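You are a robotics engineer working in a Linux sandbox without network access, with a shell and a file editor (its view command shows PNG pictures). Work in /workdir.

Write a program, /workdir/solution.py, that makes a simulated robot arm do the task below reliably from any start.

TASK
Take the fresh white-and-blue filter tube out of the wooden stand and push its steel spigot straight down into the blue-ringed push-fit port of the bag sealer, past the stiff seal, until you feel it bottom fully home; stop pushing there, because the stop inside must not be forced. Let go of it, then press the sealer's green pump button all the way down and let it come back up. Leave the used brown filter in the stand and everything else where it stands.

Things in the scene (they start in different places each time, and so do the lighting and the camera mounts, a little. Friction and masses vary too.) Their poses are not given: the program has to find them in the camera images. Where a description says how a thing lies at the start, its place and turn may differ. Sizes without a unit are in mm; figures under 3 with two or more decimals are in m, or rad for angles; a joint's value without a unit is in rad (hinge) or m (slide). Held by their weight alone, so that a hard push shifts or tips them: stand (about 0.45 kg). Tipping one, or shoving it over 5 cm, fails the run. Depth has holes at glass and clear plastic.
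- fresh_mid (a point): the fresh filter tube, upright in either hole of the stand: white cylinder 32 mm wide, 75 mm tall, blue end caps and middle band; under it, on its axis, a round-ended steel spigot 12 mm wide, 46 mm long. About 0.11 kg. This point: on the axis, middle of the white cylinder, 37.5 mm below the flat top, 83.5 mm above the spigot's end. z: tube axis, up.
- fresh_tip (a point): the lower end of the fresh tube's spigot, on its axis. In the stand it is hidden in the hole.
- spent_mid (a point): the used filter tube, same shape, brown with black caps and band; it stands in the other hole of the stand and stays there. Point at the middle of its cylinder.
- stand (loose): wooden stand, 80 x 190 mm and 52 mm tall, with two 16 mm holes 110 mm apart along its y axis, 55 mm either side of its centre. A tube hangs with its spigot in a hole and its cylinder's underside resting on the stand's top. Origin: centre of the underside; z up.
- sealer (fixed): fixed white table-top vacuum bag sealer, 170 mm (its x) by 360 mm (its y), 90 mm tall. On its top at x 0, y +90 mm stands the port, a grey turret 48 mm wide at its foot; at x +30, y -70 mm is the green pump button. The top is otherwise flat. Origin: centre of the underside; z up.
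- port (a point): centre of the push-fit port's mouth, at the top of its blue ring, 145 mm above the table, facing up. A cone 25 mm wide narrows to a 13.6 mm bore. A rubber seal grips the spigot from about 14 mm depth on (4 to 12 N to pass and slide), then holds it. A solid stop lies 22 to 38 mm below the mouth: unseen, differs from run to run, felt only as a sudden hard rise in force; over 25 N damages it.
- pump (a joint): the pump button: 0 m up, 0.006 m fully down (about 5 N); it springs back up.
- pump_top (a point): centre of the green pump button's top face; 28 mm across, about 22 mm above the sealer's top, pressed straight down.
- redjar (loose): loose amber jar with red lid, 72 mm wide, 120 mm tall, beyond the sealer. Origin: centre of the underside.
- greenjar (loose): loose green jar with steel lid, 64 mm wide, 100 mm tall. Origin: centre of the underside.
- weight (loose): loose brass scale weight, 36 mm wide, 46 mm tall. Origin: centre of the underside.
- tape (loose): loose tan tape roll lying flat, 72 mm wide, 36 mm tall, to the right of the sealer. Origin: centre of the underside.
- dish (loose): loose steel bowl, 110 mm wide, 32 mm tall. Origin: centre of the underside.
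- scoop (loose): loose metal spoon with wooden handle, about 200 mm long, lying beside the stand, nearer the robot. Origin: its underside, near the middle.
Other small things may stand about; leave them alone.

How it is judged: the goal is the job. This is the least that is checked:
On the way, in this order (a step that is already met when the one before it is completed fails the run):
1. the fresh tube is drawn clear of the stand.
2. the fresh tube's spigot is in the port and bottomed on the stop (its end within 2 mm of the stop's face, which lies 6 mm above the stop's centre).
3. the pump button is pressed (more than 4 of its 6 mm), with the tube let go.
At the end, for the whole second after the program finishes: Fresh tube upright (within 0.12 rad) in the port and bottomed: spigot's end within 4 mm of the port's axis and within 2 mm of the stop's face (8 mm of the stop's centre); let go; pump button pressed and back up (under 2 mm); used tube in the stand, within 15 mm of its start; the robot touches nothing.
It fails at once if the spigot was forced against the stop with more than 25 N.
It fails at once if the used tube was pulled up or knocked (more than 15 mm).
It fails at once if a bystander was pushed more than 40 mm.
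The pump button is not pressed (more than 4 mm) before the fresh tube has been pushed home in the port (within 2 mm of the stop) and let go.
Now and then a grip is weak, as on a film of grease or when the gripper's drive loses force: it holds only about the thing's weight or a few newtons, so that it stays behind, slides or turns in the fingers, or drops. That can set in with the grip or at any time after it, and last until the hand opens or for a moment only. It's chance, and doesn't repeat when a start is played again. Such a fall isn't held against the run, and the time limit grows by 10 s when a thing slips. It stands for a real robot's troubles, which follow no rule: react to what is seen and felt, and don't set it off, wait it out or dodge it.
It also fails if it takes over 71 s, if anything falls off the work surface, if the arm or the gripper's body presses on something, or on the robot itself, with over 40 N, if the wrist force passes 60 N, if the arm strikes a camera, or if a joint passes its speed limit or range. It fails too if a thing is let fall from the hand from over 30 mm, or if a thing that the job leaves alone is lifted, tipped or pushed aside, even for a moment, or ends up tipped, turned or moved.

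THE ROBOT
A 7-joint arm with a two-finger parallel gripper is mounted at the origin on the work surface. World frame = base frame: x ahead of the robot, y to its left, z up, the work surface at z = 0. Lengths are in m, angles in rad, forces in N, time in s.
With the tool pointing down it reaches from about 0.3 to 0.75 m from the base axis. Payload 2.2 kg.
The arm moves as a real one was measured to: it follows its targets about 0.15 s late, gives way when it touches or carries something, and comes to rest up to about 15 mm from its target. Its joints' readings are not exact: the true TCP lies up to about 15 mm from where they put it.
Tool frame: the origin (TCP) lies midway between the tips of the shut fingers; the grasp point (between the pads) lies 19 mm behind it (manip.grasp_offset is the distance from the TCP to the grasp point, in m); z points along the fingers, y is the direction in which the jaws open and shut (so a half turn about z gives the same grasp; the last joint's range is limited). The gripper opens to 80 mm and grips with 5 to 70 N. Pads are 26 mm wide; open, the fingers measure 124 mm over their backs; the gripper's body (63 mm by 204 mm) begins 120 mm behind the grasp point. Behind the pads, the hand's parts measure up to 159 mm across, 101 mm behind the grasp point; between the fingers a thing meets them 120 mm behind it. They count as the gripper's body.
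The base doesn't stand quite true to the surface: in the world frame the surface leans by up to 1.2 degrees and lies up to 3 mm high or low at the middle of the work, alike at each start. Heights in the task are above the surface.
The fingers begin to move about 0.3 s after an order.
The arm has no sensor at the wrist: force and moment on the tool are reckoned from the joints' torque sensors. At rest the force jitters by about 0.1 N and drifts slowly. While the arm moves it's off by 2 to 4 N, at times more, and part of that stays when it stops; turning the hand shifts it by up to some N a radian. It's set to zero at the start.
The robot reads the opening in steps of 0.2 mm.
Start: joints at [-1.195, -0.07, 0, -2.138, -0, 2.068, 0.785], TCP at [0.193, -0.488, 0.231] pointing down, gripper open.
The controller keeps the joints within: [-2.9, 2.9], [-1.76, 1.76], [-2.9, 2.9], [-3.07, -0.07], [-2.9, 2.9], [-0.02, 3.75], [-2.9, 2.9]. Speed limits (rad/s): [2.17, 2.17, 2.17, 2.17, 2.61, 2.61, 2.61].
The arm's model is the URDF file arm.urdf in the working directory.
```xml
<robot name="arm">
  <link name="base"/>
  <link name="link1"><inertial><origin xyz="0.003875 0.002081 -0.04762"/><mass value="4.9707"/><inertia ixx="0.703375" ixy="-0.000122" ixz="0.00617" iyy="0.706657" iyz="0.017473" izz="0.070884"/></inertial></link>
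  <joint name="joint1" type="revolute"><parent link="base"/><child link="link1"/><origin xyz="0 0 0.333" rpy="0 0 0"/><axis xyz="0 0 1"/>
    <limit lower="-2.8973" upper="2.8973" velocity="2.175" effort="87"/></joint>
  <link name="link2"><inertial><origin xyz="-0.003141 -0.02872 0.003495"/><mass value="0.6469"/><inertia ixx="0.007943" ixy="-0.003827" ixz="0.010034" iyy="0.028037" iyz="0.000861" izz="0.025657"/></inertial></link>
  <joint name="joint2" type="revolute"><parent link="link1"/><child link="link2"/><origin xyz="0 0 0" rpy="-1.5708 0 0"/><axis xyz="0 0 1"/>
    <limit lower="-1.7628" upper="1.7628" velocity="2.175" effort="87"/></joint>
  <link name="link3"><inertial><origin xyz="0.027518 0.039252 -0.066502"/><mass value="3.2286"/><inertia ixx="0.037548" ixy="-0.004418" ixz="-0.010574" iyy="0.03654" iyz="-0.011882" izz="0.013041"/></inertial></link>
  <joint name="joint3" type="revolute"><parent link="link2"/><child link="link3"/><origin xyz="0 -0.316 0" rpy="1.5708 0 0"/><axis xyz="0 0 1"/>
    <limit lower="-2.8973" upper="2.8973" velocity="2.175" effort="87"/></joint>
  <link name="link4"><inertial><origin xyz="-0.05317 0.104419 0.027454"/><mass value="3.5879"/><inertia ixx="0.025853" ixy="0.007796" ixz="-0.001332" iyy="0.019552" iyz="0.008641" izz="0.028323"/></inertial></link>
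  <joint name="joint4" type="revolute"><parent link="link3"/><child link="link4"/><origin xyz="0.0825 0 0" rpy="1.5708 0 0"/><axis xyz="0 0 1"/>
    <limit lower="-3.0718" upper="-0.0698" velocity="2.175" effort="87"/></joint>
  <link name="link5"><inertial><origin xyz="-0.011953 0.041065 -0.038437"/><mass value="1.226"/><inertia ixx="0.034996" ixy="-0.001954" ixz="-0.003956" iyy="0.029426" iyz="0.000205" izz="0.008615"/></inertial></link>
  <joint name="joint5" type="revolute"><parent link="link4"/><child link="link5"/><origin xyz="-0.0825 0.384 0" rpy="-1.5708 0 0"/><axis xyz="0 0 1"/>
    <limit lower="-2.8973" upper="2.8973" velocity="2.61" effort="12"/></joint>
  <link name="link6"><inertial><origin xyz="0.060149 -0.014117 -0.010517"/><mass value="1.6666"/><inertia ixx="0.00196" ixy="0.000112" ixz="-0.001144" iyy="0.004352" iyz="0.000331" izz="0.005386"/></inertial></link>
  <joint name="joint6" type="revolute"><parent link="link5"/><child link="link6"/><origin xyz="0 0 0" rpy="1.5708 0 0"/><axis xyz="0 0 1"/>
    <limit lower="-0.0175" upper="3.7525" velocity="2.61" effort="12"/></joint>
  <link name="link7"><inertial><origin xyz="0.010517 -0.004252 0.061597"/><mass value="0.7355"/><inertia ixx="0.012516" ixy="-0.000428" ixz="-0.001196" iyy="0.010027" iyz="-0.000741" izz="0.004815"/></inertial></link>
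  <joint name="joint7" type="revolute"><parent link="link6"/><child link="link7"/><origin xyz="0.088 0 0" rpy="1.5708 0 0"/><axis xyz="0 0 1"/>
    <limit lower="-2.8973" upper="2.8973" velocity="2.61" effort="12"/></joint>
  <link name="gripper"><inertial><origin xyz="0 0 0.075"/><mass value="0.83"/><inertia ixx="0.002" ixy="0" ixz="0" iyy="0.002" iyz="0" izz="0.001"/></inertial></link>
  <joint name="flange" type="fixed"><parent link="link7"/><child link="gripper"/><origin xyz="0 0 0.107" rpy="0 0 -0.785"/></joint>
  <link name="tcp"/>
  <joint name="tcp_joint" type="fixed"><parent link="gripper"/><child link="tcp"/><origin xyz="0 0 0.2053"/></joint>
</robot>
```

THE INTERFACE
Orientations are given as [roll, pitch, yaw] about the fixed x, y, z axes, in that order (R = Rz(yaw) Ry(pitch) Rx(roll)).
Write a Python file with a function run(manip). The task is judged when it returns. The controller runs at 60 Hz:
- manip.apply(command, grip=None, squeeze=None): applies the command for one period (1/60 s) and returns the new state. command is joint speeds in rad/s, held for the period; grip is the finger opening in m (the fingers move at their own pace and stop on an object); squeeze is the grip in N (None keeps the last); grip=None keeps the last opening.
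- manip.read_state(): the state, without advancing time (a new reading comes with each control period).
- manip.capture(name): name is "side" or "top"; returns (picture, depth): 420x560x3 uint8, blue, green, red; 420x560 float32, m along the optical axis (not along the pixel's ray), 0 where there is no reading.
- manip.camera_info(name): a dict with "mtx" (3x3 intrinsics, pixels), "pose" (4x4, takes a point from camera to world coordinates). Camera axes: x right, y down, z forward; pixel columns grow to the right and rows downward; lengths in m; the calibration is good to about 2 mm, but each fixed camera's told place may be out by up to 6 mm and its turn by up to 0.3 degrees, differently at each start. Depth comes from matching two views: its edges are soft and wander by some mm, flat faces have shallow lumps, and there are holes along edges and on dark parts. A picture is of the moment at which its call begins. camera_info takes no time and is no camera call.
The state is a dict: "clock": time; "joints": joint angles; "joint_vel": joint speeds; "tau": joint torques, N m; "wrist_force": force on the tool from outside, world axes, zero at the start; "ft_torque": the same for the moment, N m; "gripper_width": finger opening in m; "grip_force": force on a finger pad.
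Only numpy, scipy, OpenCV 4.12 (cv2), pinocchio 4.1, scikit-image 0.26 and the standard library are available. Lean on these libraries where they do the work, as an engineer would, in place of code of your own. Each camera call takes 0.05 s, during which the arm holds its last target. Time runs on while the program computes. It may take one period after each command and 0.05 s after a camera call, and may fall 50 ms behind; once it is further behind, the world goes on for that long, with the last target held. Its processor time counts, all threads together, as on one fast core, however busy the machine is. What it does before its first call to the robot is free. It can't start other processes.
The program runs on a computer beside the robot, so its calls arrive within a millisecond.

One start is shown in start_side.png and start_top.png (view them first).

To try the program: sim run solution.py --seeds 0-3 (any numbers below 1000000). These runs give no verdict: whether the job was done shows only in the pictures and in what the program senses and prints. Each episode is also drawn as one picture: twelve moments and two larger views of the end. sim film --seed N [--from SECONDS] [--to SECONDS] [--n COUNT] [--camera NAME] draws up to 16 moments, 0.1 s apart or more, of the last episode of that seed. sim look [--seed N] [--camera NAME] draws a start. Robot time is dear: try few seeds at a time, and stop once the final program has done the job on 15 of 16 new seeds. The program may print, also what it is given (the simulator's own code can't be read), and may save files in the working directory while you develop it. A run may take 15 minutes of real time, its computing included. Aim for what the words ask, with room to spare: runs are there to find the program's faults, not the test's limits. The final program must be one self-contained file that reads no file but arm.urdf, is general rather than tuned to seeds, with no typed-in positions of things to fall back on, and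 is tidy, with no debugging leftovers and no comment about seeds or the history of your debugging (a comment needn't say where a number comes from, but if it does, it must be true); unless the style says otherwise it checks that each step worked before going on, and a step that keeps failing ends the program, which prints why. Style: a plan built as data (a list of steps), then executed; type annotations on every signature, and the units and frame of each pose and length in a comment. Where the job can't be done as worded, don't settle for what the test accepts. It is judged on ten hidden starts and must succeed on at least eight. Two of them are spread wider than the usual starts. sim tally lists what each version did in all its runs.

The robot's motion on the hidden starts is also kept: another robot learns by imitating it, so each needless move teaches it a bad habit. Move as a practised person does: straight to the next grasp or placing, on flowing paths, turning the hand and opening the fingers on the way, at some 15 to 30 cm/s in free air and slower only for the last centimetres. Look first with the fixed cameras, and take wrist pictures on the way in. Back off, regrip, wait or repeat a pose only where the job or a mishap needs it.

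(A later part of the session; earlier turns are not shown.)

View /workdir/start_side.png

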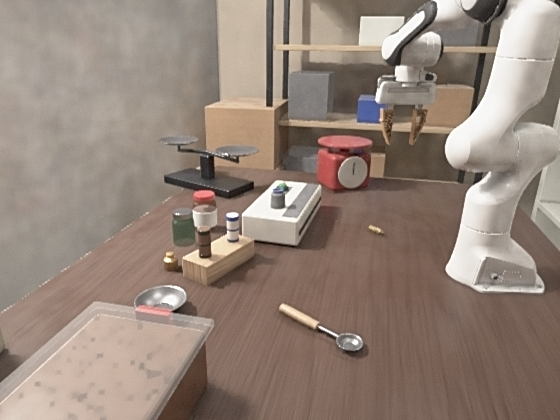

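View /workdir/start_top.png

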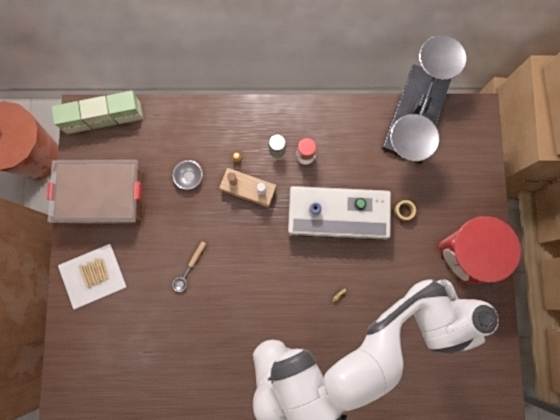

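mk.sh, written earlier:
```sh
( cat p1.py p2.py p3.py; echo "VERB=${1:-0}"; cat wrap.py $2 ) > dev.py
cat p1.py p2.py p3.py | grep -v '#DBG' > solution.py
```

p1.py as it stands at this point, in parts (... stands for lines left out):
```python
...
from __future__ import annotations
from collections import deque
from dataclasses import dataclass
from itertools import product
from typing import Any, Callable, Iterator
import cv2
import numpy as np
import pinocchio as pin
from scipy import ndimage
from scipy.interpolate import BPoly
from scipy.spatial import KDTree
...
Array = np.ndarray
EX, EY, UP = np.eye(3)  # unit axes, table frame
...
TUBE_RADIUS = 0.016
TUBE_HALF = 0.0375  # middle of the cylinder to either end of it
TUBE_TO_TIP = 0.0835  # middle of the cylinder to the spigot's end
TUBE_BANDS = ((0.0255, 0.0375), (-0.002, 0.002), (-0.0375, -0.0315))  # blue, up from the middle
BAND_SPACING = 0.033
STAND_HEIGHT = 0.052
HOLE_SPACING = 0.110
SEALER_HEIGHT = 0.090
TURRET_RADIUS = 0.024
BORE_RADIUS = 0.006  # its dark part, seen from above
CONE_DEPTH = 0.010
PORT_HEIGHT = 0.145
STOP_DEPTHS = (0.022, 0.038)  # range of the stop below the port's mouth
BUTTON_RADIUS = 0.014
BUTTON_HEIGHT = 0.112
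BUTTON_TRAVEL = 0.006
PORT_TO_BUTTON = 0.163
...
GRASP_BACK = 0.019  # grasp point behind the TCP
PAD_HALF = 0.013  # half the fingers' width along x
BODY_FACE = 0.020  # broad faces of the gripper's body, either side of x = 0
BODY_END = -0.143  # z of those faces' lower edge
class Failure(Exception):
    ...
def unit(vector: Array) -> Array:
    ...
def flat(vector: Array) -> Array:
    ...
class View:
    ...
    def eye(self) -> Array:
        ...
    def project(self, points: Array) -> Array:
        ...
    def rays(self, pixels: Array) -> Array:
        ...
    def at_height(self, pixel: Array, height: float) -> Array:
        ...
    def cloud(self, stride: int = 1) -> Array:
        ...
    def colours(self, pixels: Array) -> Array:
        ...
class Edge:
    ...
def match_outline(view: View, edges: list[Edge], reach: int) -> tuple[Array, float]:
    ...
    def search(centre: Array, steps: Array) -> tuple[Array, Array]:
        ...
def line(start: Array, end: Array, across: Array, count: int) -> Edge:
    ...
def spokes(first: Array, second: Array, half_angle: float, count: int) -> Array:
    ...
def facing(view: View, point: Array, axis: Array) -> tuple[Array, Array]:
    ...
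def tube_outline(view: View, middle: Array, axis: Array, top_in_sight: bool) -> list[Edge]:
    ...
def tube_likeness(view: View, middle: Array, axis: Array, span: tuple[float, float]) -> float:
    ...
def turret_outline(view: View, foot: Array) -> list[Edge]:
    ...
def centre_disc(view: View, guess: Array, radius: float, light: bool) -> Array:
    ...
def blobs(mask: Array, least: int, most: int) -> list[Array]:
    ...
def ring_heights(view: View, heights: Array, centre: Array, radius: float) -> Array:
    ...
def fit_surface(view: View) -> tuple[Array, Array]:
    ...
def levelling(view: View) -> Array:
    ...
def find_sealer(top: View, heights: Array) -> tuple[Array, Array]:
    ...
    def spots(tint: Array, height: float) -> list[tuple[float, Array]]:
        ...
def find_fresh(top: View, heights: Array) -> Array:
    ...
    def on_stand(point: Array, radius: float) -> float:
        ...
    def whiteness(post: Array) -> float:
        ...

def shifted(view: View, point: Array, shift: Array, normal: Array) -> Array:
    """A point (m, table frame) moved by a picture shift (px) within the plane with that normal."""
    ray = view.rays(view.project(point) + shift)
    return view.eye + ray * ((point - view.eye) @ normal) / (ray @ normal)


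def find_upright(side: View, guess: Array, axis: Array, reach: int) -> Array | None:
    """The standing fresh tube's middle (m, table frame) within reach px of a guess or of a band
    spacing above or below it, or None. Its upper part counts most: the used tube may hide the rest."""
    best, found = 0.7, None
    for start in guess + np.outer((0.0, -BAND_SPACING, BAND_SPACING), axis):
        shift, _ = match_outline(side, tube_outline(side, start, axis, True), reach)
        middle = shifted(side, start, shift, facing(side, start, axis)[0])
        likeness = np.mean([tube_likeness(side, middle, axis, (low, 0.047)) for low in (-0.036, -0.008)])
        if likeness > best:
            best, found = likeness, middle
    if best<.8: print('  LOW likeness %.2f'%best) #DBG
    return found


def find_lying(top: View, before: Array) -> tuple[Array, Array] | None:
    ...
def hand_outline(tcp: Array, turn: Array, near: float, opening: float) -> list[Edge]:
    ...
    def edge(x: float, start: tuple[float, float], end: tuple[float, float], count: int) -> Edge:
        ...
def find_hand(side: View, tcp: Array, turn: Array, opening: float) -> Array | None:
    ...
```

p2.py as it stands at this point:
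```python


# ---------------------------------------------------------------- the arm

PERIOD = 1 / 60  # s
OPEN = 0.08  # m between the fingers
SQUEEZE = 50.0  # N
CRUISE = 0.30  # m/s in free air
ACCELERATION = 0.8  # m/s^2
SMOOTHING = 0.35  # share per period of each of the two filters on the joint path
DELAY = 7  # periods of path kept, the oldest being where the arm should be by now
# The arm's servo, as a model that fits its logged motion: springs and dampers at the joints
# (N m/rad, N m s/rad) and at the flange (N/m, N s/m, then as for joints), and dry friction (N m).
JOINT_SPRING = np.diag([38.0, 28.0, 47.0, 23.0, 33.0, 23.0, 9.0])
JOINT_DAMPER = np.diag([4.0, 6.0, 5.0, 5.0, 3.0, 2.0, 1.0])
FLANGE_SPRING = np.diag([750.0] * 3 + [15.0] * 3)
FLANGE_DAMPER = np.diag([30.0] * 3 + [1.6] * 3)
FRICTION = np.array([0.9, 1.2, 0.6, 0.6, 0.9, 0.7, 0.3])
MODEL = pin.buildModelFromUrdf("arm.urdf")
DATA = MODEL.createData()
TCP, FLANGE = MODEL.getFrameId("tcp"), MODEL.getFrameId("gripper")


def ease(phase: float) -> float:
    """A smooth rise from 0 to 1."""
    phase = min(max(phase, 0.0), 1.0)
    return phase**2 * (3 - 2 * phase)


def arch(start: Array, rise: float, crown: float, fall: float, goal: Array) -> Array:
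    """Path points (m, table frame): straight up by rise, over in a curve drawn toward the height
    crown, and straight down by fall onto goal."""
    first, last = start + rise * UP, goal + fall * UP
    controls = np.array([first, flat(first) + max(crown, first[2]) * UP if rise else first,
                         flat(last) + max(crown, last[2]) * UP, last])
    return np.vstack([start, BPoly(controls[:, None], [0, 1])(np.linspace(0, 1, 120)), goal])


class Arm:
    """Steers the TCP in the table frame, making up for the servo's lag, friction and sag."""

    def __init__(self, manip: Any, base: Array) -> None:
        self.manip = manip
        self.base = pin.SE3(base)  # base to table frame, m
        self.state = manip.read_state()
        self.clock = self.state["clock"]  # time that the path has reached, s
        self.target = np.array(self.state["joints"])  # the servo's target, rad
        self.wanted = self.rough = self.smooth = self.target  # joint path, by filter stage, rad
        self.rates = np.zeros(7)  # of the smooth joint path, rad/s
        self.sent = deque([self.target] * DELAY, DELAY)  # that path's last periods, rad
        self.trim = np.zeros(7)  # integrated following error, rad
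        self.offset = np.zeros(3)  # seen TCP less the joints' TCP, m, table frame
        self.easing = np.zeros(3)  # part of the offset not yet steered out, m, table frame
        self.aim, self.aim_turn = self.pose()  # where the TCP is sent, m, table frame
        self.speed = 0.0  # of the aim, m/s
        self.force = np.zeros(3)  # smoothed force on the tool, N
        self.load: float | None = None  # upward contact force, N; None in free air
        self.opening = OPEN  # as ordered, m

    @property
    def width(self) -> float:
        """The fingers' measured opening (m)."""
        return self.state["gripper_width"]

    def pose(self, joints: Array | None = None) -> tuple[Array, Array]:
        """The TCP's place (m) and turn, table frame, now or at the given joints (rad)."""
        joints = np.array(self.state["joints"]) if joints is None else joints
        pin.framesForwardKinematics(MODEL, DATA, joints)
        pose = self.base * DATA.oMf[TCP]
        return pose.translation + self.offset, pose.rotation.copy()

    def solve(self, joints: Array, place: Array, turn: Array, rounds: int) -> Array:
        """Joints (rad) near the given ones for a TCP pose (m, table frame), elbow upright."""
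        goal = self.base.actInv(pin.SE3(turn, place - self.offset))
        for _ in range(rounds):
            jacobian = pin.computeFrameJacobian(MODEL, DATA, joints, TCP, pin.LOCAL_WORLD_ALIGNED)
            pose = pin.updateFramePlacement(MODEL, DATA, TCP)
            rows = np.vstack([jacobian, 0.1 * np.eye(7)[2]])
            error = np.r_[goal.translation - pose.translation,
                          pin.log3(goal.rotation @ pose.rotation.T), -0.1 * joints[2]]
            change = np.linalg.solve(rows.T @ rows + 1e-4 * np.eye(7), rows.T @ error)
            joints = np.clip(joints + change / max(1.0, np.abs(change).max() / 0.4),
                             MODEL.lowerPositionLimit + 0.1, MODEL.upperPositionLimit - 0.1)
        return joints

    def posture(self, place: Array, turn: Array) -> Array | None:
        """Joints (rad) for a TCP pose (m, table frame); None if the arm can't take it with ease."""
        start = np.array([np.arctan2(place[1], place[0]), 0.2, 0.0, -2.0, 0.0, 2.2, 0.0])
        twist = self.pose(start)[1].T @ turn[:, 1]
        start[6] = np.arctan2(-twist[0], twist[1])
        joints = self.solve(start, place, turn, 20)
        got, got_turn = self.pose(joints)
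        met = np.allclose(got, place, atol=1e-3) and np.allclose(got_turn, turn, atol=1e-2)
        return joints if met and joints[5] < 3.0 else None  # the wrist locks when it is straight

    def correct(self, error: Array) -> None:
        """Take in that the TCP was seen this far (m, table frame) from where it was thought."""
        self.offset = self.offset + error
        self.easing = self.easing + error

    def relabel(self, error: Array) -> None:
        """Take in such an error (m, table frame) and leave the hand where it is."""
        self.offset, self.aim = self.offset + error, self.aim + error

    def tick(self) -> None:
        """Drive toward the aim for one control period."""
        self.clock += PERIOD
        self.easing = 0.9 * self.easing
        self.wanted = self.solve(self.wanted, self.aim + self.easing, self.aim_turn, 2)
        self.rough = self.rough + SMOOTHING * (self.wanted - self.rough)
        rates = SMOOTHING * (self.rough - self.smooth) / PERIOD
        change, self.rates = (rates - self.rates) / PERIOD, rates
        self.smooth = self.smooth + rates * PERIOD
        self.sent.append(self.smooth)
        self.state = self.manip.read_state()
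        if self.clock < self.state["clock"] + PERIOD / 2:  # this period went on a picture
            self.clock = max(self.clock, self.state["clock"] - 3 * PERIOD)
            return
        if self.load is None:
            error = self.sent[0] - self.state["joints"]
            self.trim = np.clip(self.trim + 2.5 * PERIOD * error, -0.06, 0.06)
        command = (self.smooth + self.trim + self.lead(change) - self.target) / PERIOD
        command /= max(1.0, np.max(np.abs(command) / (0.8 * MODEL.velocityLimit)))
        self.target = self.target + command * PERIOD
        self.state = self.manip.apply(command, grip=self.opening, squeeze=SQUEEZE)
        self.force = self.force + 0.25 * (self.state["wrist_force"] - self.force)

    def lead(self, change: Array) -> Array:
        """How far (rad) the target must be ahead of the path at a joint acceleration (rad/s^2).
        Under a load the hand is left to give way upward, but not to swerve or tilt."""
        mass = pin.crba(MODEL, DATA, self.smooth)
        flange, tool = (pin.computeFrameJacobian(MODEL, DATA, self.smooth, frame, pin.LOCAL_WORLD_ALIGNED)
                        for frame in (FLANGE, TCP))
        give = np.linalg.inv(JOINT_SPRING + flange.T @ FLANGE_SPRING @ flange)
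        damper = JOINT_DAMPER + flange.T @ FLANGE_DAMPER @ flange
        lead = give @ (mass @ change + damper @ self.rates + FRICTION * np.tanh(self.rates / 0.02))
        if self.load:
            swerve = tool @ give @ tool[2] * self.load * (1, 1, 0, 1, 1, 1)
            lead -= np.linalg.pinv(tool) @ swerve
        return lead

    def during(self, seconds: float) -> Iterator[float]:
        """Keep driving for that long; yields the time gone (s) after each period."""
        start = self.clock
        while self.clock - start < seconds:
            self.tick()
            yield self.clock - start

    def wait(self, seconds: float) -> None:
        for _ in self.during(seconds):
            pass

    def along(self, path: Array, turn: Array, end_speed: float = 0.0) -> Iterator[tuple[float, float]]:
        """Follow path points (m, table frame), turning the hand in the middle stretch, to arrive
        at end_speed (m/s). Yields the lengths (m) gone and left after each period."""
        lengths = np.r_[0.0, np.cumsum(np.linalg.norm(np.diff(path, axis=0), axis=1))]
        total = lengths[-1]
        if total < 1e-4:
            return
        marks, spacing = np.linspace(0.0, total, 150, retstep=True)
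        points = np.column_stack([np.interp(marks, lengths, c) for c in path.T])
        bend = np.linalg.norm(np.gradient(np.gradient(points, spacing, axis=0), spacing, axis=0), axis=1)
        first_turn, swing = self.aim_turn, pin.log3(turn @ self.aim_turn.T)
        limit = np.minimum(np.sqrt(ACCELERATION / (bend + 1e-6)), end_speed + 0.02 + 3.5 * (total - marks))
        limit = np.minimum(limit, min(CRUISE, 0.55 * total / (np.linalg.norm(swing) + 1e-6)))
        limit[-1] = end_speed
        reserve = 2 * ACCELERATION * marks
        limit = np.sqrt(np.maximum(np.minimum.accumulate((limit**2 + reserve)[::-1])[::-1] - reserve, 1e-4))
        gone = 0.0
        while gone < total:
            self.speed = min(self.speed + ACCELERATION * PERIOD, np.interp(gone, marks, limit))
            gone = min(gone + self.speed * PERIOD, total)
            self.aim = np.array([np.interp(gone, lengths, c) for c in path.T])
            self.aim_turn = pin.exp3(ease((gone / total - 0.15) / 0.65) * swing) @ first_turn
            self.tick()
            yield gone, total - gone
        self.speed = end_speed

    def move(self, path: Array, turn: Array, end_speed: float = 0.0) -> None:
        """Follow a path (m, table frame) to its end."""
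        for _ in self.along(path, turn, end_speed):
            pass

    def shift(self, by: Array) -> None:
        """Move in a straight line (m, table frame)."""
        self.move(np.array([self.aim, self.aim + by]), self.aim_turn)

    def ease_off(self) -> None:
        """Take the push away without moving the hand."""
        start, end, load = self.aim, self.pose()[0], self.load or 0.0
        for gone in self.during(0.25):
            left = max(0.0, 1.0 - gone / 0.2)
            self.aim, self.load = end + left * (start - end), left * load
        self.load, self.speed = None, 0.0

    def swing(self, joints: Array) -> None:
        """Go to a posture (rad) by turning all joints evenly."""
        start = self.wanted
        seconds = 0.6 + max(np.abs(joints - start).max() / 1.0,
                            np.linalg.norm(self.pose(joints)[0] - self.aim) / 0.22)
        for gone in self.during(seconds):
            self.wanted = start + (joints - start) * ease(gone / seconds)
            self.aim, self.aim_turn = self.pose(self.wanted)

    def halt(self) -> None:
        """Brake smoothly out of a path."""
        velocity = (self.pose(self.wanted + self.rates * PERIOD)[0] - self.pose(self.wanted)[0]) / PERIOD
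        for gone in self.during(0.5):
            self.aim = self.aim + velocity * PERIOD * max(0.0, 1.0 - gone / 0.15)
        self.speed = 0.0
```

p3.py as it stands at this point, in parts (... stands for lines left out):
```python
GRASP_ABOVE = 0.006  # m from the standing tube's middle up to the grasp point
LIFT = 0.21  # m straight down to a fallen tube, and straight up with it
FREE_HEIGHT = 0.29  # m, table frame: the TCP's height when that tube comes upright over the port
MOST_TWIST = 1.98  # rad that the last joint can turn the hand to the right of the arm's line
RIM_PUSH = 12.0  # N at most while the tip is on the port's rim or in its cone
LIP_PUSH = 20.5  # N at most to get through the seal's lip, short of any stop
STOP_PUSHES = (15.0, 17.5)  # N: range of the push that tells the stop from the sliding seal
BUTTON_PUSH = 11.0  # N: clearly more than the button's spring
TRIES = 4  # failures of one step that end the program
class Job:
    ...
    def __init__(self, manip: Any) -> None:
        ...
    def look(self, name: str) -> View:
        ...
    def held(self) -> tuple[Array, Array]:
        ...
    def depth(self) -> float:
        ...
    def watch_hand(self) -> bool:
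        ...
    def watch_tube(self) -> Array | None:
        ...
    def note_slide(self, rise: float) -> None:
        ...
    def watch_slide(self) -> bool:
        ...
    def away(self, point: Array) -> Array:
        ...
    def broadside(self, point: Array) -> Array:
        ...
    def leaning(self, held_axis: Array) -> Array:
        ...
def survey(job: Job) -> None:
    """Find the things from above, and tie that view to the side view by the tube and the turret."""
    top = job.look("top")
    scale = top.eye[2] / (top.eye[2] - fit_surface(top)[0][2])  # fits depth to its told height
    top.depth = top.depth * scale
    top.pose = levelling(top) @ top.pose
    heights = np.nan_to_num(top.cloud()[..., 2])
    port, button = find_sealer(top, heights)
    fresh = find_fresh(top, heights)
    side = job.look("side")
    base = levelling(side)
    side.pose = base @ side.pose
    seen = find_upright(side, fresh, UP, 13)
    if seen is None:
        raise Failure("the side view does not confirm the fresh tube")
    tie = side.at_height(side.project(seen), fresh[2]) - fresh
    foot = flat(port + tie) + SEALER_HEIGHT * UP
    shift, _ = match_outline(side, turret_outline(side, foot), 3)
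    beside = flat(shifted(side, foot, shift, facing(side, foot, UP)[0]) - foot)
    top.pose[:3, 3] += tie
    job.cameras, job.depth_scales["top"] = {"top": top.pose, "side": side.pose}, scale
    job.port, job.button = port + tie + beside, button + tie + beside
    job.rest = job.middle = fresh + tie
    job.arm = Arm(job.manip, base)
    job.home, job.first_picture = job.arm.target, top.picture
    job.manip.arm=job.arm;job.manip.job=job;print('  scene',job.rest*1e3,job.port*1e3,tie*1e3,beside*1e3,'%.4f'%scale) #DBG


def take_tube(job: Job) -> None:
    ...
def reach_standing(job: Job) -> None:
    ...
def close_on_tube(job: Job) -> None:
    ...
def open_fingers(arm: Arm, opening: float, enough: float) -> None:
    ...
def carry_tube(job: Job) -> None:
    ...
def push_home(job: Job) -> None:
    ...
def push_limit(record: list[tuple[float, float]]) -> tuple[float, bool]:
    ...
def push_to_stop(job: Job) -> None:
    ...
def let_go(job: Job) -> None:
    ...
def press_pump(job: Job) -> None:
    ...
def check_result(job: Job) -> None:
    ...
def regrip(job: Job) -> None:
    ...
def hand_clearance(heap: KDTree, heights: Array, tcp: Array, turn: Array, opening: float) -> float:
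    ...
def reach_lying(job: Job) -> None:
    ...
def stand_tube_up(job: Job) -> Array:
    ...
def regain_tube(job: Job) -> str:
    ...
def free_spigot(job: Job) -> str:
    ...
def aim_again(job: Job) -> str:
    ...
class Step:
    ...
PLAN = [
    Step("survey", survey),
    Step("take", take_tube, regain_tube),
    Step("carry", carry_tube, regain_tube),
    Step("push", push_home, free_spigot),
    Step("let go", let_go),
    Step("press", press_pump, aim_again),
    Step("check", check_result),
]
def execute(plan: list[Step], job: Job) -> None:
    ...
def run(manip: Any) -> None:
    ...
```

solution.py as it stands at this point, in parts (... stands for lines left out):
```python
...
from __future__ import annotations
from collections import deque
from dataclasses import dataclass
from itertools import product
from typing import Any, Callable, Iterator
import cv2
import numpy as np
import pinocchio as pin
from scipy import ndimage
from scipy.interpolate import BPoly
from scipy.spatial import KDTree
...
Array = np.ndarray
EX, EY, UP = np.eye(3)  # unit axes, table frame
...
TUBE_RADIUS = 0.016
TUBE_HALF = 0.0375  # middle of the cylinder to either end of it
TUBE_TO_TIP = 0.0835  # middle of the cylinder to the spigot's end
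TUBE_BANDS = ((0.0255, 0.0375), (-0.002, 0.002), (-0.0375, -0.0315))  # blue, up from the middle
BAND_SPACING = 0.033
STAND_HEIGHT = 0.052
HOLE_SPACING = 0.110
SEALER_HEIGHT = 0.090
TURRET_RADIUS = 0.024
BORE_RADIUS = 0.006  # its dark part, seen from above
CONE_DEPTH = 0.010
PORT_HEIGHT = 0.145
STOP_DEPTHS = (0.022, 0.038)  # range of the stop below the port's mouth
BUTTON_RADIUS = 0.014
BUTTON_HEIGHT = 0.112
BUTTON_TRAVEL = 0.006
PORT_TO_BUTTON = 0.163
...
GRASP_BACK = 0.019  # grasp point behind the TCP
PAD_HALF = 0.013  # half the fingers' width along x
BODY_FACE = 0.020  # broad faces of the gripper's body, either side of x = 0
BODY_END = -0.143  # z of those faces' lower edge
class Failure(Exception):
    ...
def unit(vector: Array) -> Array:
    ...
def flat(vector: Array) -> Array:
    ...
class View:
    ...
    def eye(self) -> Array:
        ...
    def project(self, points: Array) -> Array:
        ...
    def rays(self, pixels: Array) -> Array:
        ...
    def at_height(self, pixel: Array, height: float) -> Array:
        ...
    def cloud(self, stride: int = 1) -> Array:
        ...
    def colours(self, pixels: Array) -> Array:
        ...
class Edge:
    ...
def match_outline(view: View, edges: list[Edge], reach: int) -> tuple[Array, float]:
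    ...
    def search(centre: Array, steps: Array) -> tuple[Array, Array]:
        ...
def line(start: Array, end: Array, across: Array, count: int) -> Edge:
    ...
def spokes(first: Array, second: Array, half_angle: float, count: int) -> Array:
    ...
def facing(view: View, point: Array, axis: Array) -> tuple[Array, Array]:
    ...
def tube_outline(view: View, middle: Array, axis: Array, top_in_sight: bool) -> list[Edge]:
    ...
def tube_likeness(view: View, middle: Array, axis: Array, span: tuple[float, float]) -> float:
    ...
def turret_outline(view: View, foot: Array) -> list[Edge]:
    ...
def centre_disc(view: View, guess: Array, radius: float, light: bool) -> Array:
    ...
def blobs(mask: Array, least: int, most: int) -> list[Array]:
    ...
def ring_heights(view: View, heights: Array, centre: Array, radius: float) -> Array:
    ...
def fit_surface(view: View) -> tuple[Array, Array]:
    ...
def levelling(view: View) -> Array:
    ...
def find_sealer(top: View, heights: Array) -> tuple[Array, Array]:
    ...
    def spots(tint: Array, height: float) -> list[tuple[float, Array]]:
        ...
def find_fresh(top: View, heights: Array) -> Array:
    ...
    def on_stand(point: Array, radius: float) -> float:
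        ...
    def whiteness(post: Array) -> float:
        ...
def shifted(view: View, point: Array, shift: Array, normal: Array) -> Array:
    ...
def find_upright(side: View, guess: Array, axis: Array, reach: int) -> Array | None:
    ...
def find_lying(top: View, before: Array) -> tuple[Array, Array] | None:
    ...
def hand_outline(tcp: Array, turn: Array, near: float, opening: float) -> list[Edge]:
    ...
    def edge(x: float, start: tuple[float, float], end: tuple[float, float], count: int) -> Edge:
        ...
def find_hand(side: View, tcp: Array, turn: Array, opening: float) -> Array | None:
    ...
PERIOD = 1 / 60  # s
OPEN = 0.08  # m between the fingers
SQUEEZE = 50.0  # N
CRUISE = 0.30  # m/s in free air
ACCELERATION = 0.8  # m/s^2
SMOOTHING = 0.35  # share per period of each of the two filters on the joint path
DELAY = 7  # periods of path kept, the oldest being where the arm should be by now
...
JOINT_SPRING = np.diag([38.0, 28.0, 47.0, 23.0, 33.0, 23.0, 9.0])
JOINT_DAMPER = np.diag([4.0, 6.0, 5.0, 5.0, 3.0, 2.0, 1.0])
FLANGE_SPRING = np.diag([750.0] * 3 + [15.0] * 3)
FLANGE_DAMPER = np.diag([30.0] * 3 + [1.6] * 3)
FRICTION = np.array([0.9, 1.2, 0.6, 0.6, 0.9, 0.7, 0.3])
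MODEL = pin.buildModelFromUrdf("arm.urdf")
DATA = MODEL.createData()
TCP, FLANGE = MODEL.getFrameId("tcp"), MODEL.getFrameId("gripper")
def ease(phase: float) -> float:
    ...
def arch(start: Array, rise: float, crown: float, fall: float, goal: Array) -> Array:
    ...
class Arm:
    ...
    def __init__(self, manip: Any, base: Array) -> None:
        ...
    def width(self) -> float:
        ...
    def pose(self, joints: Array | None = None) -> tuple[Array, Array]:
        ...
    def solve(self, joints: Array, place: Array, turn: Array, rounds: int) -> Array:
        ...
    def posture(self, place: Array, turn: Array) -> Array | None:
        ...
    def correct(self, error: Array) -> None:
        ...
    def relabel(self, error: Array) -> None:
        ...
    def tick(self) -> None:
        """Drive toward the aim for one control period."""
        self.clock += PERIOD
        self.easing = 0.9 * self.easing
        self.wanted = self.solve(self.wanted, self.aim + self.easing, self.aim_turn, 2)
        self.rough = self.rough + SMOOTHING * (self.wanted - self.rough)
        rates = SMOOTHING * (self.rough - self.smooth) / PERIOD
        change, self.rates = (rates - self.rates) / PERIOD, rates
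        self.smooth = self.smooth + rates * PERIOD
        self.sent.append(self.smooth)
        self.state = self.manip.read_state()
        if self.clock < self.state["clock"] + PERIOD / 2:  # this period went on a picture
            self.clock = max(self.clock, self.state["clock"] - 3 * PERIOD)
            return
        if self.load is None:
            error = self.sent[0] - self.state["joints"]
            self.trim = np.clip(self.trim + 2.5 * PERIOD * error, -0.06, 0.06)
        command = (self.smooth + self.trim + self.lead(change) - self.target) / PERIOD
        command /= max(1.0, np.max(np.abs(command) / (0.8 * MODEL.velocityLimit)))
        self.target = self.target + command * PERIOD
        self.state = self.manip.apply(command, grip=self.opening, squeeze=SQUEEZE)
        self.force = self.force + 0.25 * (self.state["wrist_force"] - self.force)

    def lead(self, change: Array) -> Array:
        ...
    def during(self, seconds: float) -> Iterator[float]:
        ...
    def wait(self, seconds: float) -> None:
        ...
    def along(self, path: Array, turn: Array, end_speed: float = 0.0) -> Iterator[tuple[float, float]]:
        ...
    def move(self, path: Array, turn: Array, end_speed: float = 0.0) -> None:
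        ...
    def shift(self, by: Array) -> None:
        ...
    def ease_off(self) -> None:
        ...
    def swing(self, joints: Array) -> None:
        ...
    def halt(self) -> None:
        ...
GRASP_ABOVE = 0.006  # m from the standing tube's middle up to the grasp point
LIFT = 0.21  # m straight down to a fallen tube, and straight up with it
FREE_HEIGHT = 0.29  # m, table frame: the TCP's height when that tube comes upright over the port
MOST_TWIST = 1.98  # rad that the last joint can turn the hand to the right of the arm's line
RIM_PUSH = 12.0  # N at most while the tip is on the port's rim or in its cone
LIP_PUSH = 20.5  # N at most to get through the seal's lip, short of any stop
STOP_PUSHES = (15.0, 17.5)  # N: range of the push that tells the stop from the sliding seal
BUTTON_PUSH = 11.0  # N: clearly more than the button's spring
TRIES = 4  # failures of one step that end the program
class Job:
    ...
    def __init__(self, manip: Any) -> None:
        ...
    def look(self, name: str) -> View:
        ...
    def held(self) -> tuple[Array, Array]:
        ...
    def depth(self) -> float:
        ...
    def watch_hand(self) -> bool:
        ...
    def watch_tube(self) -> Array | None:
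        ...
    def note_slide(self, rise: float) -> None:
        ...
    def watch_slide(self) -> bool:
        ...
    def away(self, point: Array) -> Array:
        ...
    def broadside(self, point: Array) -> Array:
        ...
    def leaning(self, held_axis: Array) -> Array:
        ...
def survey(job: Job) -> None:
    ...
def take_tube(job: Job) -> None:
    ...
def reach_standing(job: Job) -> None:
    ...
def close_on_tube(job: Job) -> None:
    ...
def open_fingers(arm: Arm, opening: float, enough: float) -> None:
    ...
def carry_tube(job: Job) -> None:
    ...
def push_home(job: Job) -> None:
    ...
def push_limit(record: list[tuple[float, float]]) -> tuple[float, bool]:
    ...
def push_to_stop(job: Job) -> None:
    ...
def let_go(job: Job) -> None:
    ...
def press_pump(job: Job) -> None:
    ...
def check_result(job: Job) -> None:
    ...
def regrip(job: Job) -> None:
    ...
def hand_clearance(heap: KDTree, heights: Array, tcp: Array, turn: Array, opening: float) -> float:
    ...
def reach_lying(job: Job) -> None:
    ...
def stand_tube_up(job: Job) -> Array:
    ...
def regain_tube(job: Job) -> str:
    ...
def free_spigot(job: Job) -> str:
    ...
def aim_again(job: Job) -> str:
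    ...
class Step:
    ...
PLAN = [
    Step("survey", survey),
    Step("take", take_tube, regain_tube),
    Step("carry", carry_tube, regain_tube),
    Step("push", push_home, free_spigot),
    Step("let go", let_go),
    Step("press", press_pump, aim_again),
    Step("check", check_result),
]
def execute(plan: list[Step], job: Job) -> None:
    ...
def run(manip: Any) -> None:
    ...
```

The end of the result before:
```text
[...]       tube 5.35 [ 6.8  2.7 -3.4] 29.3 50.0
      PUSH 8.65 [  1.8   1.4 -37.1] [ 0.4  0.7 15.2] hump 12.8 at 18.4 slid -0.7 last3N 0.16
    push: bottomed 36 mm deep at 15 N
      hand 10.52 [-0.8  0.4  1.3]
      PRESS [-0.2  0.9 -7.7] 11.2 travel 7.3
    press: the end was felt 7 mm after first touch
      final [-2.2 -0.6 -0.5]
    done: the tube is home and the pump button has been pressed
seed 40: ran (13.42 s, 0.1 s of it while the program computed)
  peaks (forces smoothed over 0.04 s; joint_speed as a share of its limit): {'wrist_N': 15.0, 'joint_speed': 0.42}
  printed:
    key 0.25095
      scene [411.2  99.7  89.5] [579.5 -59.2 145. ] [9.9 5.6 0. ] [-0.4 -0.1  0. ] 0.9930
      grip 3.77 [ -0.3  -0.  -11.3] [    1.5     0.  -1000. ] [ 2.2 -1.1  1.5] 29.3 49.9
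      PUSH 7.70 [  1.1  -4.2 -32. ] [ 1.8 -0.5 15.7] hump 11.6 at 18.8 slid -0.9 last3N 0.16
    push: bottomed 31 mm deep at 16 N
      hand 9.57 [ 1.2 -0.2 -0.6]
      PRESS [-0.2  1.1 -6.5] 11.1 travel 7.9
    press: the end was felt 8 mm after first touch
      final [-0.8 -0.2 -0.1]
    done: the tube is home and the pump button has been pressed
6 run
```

```bash
cd /workdir; sed -i 's/^CRUISE = 0.30/CRUISE = 0.28/' p2.py
python3 - <<'E'
s=open('p1.py').read()
s=s.replace("axis: Array, reach: int) -> Array | None:","axis: Array, reach: int, least: float = 0.68) -> Array | None:").replace("best, found = 0.7, None","best, found = least, None")
s=s.replace('''or None. Its upper part counts most: the used tube may hide the rest."""''','''or None if nothing has the least likeness. Its upper part counts
    most, since the used tube may hide the rest."""''')
open('p1.py','w').write(s)
E
sed -i 's/find_upright(side, fresh, UP, 13)/find_upright(side, fresh, UP, 13, least=0.55)/' p3.py
cat > inj2.py <<'E'

_ap=_W.apply
def _inj(s,c,**k):
    j=s.job;st=s.m.read_state();d=s.__dict__;held=.02<st['gripper_width']<.033 and k['grip']==0
    fr=np.linalg.norm(flat(j.held()[0]-j.rest))/np.linalg.norm(flat(j.port-j.rest))
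    if 't0' not in d and held and fr>.2:
        s.t0=st['clock'];print('  INJECT')
        if MODE=='rim': j.port=j.port-.013*j.away(j.port)
    if MODE=='slide' and 't0' in d and st['clock']<s.t0+.11: k['grip']=.0335
    return _ap(s,c,**k)
_W.apply=_inj
if MODE=='rim':
    _c=carry_tube
    def carry2(j): j.port=j.port+.012*j.away(j.port);_c(j)
    PLAN[2]=Step('carry',carry2,regain_tube);_W.apply=_ap
E
for m in slide rim; do (echo "MODE='$m'"; cat inj2.py) > i.py; sh mk.sh 0 i.py; sim run dev.py --seeds 5 | grep -v drawn; done
```

```text
seed 5: ran (33.57 s, 1.14 s of it while the program computed)
  peaks (forces smoothed over 0.04 s; joint_speed as a share of its limit): {'wrist_N': 18.74, 'joint_speed': 0.79}
  printed:
    key 0.24481
      scene [667.2 221.8  89.5] [517.8 -98.4 145. ] [-0.7  1.2  0. ] [2.8 0.6 0. ] 1.0029
      grip 4.71 [  0.2  -0.  -11.6] [    0.3     0.  -1000. ] [ 2.5 -1.1  3.5] 29.3 49.9
      INJECT
      LOW likeness 0.68
      tube 6.24 False 24.2 0.0
    carry: the tube is no longer in the fingers
      LOW likeness 0.68
      lying 10.79 (array([454.4,  54.6,  16. ]), array([-95.1,  30.9,   0. ]))
      lying 11.39 (array([454.5,  54.6,  16. ]), array([-95.1,  30.9,   0. ]))
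      touch [ 0.9  0.4 -3.6]
      grip 17.73 [  6.9  -0.  -15.5] [ 693.2   -0.  -720.8] [-0.7 -2.2  0.4] 29.1 49.5
      tube 21.62 [  4.3   0.8 -12.9] 28.4 34.7
      PUSH 24.91 [  0.9   0.  -34.1] [ 0.2 -0.5 15.2] hump 14.1 at 17.8 slid 0.0 last3N 0.20
    push: bottomed 33 mm deep at 15 N
      grip 26.22 [-2.2  0.  -6.4] [ 693.4    0.  -720.6] [ 3.8 -9.6 -3.1] 27.5 50.0
      PUSH 27.31 [  0.9  -0.  -34.6] [ 0.3 -0.2 17.7] hump 0.0 at 0.0 slid -0.1 last3N 0.19
    push: bottomed 34 mm deep at 18 N
      hand 29.37 [-1.1 -0.9 -5.2]
      PRESS [  0.2   1.1 -10.6] 11.1 travel 9.7
    press: the end was felt 10 mm after first touch
      final [-0.7 -0.1 -0. ]
    done: the tube is home and the pump button has been pressed
1 run
seed 5: ran (14.95 s, 0.05 s of it while the program computed)
  peaks (forces smoothed over 0.04 s; joint_speed as a share of its limit): {'wrist_N': 15.05, 'joint_speed': 0.42}
  printed:
    key 0.24481
      scene [667.  222.   89.5] [517.8 -98.1 145. ] [-0.9  1.5  0. ] [3.  0.6 0. ] 1.0029
      grip 4.65 [  0.2  -0.  -11.5] [    0.4     0.  -1000. ] [ 2.3 -1.4  3.4] 29.3 49.9
      PUSH 9.12 [ -1.4   8.1 -32.5] [-0.5  1.3 15.6] hump 10.6 at 19.1 slid 1.1 last3N 0.15
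    push: bottomed 32 mm deep at 16 N
      hand 11.00 [-0.  -0.6 -1.2]
      PRESS [-0.7  0.1 -7.5] 11.0 travel 7.7
    press: the end was felt 8 mm after first touch
      final [-0.9 -0.2  0.5]
    done: the tube is home and the pump button has been pressed
1 run
```

```bash
cd /workdir; sed -i 's/0.8 \* MODEL.velocityLimit/0.7 * MODEL.velocityLimit/' p2.py; sh mk.sh 0; grep -nE 'VERB|DBG|seed|pickle' solution.py
python3 - <<'E'
import ast,re
s=open('solution.py').read();t=ast.parse(s)
for n in ast.walk(t):
    if isinstance(n,ast.FunctionDef) and (n.returns is None or any(a.annotation is None and a.arg!='self' for a in n.args.args)): print('unannotated',n.name)
for w in set(re.findall(r'^(?:\s*def |class )?([A-Za-z_]+)(?= =|\()',s,re.M)):
    if len(re.findall(r'\b'+w+r'\b',s))<2: print('unused',w)
E
sim run solution.py --seeds 1000-1007
```

```text
unused run
seed 1000: ran (15.0 s, 0.05 s of it while the program computed)
  peaks (forces smoothed over 0.04 s; joint_speed as a share of its limit): {'wrist_N': 16.67, 'joint_speed': 0.37}
  printed:
    push: bottomed 33 mm deep at 16 N
    press: the end was felt 7 mm after first touch
    done: the tube is home and the pump button has been pressed
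seed 1001: ran (14.16 s, 0.06 s of it while the program computed)
  peaks (forces smoothed over 0.04 s; joint_speed as a share of its limit): {'wrist_N': 17.43, 'joint_speed': 0.32}
  printed:
    push: bottomed 27 mm deep at 16 N
    press: the end was felt 8 mm after first touch
    done: the tube is home and the pump button has been pressed
seed 1002: ran (14.97 s, 0.05 s of it while the program computed)
  peaks (forces smoothed over 0.04 s; joint_speed as a share of its limit): {'wrist_N': 15.78, 'joint_speed': 0.43}
  printed:
    push: bottomed 31 mm deep at 16 N
    press: the end was felt 7 mm after first touch
    done: the tube is home and the pump button has been pressed
seed 1003: ran (14.52 s, 0.06 s of it while the program computed)
  peaks (forces smoothed over 0.04 s; joint_speed as a share of its limit): {'wrist_N': 15.9, 'joint_speed': 0.33}
  printed:
    push: bottomed 33 mm deep at 16 N
    press: the end was felt 8 mm after first touch
    done: the tube is home and the pump button has been pressed
seed 1004: ran (14.65 s)
  peaks (forces smoothed over 0.04 s; joint_speed as a share of its limit): {'wrist_N': 16.89, 'joint_speed': 0.3}
  printed:
    push: bottomed 36 mm deep at 16 N
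    press: the end was felt 8 mm after first touch
    done: the tube is home and the pump button has been pressed
seed 1005: ran (14.98 s)
  peaks (forces smoothed over 0.04 s; joint_speed as a share of its limit): {'wrist_N': 14.5, 'joint_speed': 0.35}
  printed:
    push: bottomed 36 mm deep at 15 N
    press: the end was felt 7 mm after first touch
    done: the tube is home and the pump button has been pressed
seed 1006: ran (14.55 s)
  peaks (forces smoothed over 0.04 s; joint_speed as a share of its limit): {'wrist_N': 14.52, 'joint_speed': 0.33}
  printed:
    push: bottomed 31 mm deep at 16 N
    press: the end was felt 8 mm after first touch
    done: the tube is home and the pump button has been pressed
seed 1007: ran (15.0 s, 0.05 s of it while the program computed)
  peaks (forces smoothed over 0.04 s; joint_speed as a share of its limit): {'wrist_N': 17.87, 'joint_speed': 0.34}
  printed:
    push: bottomed 30 mm deep at 17 N
    press: the end was felt 8 mm after first touch
    done: the tube is home and the pump button has been pressed
seed 1000 drawn, picture: /workdir/pics/film_100_1000.png
seed 1001 drawn, picture: /workdir/pics/film_100_1001.png
seed 1002 drawn, picture: /workdir/pics/film_100_1002.png
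seed 1003 drawn, picture: /workdir/pics/film_100_1003.png
seed 1004 drawn, picture: /workdir/pics/film_100_1004.png
seed 1005 drawn, picture: /workdir/pics/film_100_1005.png
seed 1006 drawn, picture: /workdir/pics/film_100_1006.png
seed 1007 drawn, picture: /workdir/pics/film_100_1007.png
8 run
```

```bash
cd /workdir; sim run solution.py --seeds 1008-1015 | grep -v drawn; python3 - <<'E'
import cv2,glob,numpy as np
t=[]
for s in range(1000,1016):
    im=cv2.imread(glob.glob(f'pics/film_*_{s}.png')[0])
    a=cv2.resize(im[0:225,0:300],(600,450),interpolation=2);b=im[675:1125,600:1200]
    t.append(np.hstack([a[130:360,150:390],b[130:360,150:390]]))
cv2.imwrite('a.png',np.vstack([np.hstack(t[i:i+4]) for i in range(0,16,4)]))
E
sim tally | tail -8
```

View /workdir/a.png

```text
seed 1008: ran (14.25 s)
  peaks (forces smoothed over 0.04 s; joint_speed as a share of its limit): {'wrist_N': 12.95, 'joint_speed': 0.4}
  printed:
    push: bottomed 33 mm deep at 15 N
    press: the end was felt 8 mm after first touch
    done: the tube is home and the pump button has been pressed
seed 1009: ran (15.4 s, 0.05 s of it while the program computed)
  peaks (forces smoothed over 0.04 s; joint_speed as a share of its limit): {'wrist_N': 15.16, 'joint_speed': 0.37}
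  printed:
    push: bottomed 31 mm deep at 15 N
    press: the end was felt 7 mm after first touch
    done: the tube is home and the pump button has been pressed
seed 1010: ran (14.43 s)
  peaks (forces smoothed over 0.04 s; joint_speed as a share of its limit): {'wrist_N': 14.81, 'joint_speed': 0.35}
  printed:
    push: bottomed 33 mm deep at 15 N
    press: the end was felt 8 mm after first touch
    done: the tube is home and the pump button has been pressed
seed 1011: ran (15.27 s, 0.06 s of it while the program computed)
  peaks (forces smoothed over 0.04 s; joint_speed as a share of its limit): {'wrist_N': 16.36, 'joint_speed': 0.38}
  printed:
    push: bottomed 33 mm deep at 17 N
    press: the end was felt 7 mm after first touch
    done: the tube is home and the pump button has been pressed
seed 1012: ran (15.98 s)
  peaks (forces smoothed over 0.04 s; joint_speed as a share of its limit): {'wrist_N': 18.81, 'joint_speed': 0.41}
  printed:
    push: bottomed 30 mm deep at 15 N
    push: bottomed 30 mm deep at 18 N
    press: the end was felt 9 mm after first touch
    done: the tube is home and the pump button has been pressed
seed 1013: ran (13.67 s, 0.05 s of it while the program computed)
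  peaks (forces smoothed over 0.04 s; joint_speed as a share of its limit): {'wrist_N': 15.49, 'joint_speed': 0.38}
  printed:
    push: bottomed 31 mm deep at 15 N
    press: the end was felt 8 mm after first touch
    done: the tube is home and the pump button has been pressed
seed 1014: ran (14.28 s, 0.05 s of it while the program computed)
  peaks (forces smoothed over 0.04 s; joint_speed as a share of its limit): {'wrist_N': 17.71, 'joint_speed': 0.31}
  printed:
    push: bottomed 26 mm deep at 18 N
    press: the end was felt 7 mm after first touch
    done: the tube is home and the pump button has been pressed
seed 1015: ran (15.22 s, 0.07 s of it while the program computed)
  peaks (forces smoothed over 0.04 s; joint_speed as a share of its limit): {'wrist_N': 17.73, 'joint_speed': 0.33}
  printed:
    push: bottomed 33 mm deep at 16 N
    press: the end was felt 8 mm after first touch
    done: the tube is home and the pump button has been pressed
8 run
version 10, dev.py: 3 runs, on seeds 15-17; peak wrist force 13 N, highest fall 169 mm, largest shift of a thing to be left alone 2 mm
version 11, dev2.py: 41 runs, on seeds 15,20-59; peak wrist force 0 N, highest fall 0 mm, largest shift of a thing to be left alone 0 mm
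version 12, dev.py: 3 runs, on seeds 11-13; peak wrist force 16 N, highest fall 315 mm, largest shift of a thing to be left alone 4 mm
version 13, dev.py: 2 runs, on seeds 11-12; peak wrist force 19 N, highest fall 154 mm, largest shift of a thing to be left alone 2 mm
version 14, dev.py: 6 runs, on seeds 15,21,34,40,44,47; peak wrist force 16 N, highest fall 0 mm, largest shift of a thing to be left alone 2 mm
version 15, dev.py: 1 runs, on seeds 5; peak wrist force 19 N, highest fall 146 mm, largest shift of a thing to be left alone 2 mm
version 16, dev.py: 1 runs, on seeds 5; peak wrist force 15 N, highest fall 0 mm, largest shift of a thing to be left alone 2 mm
version 17, solution.py as it stands: 16 runs, on seeds 1000-1015; peak wrist force 19 N, highest fall 0 mm, largest shift of a thing to be left alone 2 mm
```

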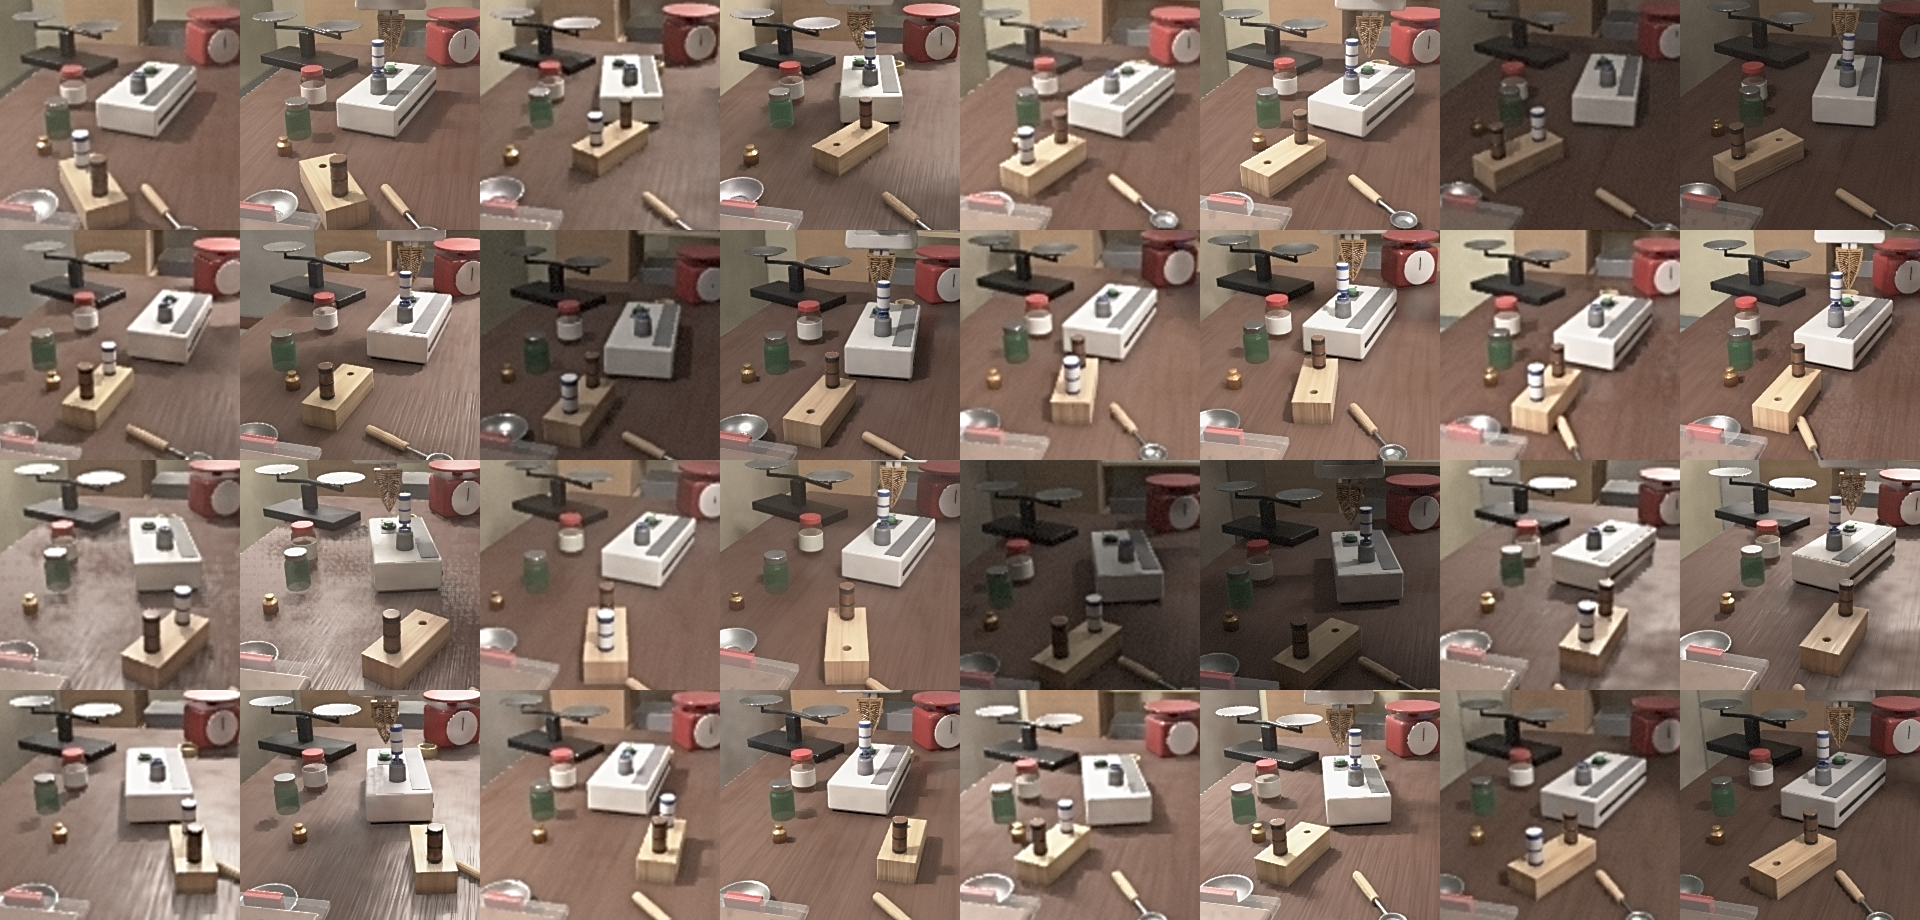

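```bash
cd /workdir; sim tally | head -11
```

```text
versions 1-5: 19 runs
version 6, dev.py: 8 runs, on seeds 3-10; peak wrist force 18 N, highest fall 0 mm, largest shift of a thing to be left alone 2 mm
version 7, dev.py: 2 runs, on seeds 7-8; peak wrist force 19 N, highest fall 0 mm, largest shift of a thing to be left alone 1 mm
version 8, dev.py: 2 runs, on seeds 11-12; peak wrist force 19 N, highest fall 0 mm, largest shift of a thing to be left alone 2 mm
version 9, dev.py: 4 runs, on seeds 7-8,13-14; peak wrist force 17 N, highest fall 0 mm, largest shift of a thing to be left alone 2 mm
version 10, dev.py: 3 runs, on seeds 15-17; peak wrist force 13 N, highest fall 169 mm, largest shift of a thing to be left alone 2 mm
version 11, dev2.py: 41 runs, on seeds 15,20-59; peak wrist force 0 N, highest fall 0 mm, largest shift of a thing to be left alone 0 mm
version 12, dev.py: 3 runs, on seeds 11-13; peak wrist force 16 N, highest fall 315 mm, largest shift of a thing to be left alone 4 mm
version 13, dev.py: 2 runs, on seeds 11-12; peak wrist force 19 N, highest fall 154 mm, largest shift of a thing to be left alone 2 mm
version 14, dev.py: 6 runs, on seeds 15,21,34,40,44,47; peak wrist force 16 N, highest fall 0 mm, largest shift of a thing to be left alone 2 mm
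version 15, dev.py: 1 runs, on seeds 5; peak wrist force 19 N, highest fall 146 mm, largest shift of a thing to be left alone 2 mm
```

```bash
cd /workdir; python3 - <<'E'
s=open('t4.py').read();exec(s[:s.index('for k,p')].replace("print('dz","str('dz"))
from skimage.registration import phase_cross_correlation as pcc
np.set_printoptions(precision=1,suppress=True,linewidth=200)
for k in('0.24481','0.24573','0.26668','0.26878','0.25095','0.26389'):
    m=M(k);j=Job(m);survey(j);v=j.look('side');S=[x for x in m.shots if x[0]=='side']
    u,w=v.project(flat(j.rest)+.03*UP).astype(int);mm=np.linalg.norm(j.rest-v.eye)/.421
    c=lambda x:x[2][0][w-2:w+30,u-32:u+32,2].astype('f4')
    out=[]
    for x in (S[2],S[4],S[6],S[-1]):
        W=np.eye(2,3,dtype='f4');cv2.findTransformECC(c(S[0]),c(x),W,cv2.MOTION_TRANSLATION);out.append(W[:,2]*mm)
    print(k,*out)
E
```

```text
0.24481 [-0.  -0.1] [ 1.6 -0.1] [1.5 0. ] [1.5 0. ]
0.24573 [0.1 0. ] [ 0.6 -0.2] [0.5 0.6] [0.5 0.6]
0.26668 [-0. -0.] [ 0.3 -0.1] [0.2 0.2] [0.3 0.2]
0.26878 [0. 0.] [-0.1 -0. ] [-0.4  0. ] [-0.4 -0. ]
0.25095 [0.1 0.1] [0.5 0. ] [0.4 0. ] [ 0.4 -0. ]
0.26389 [-0.  0.] [0.1 0.1] [0.1 0.3] [0.2 0.4]
```

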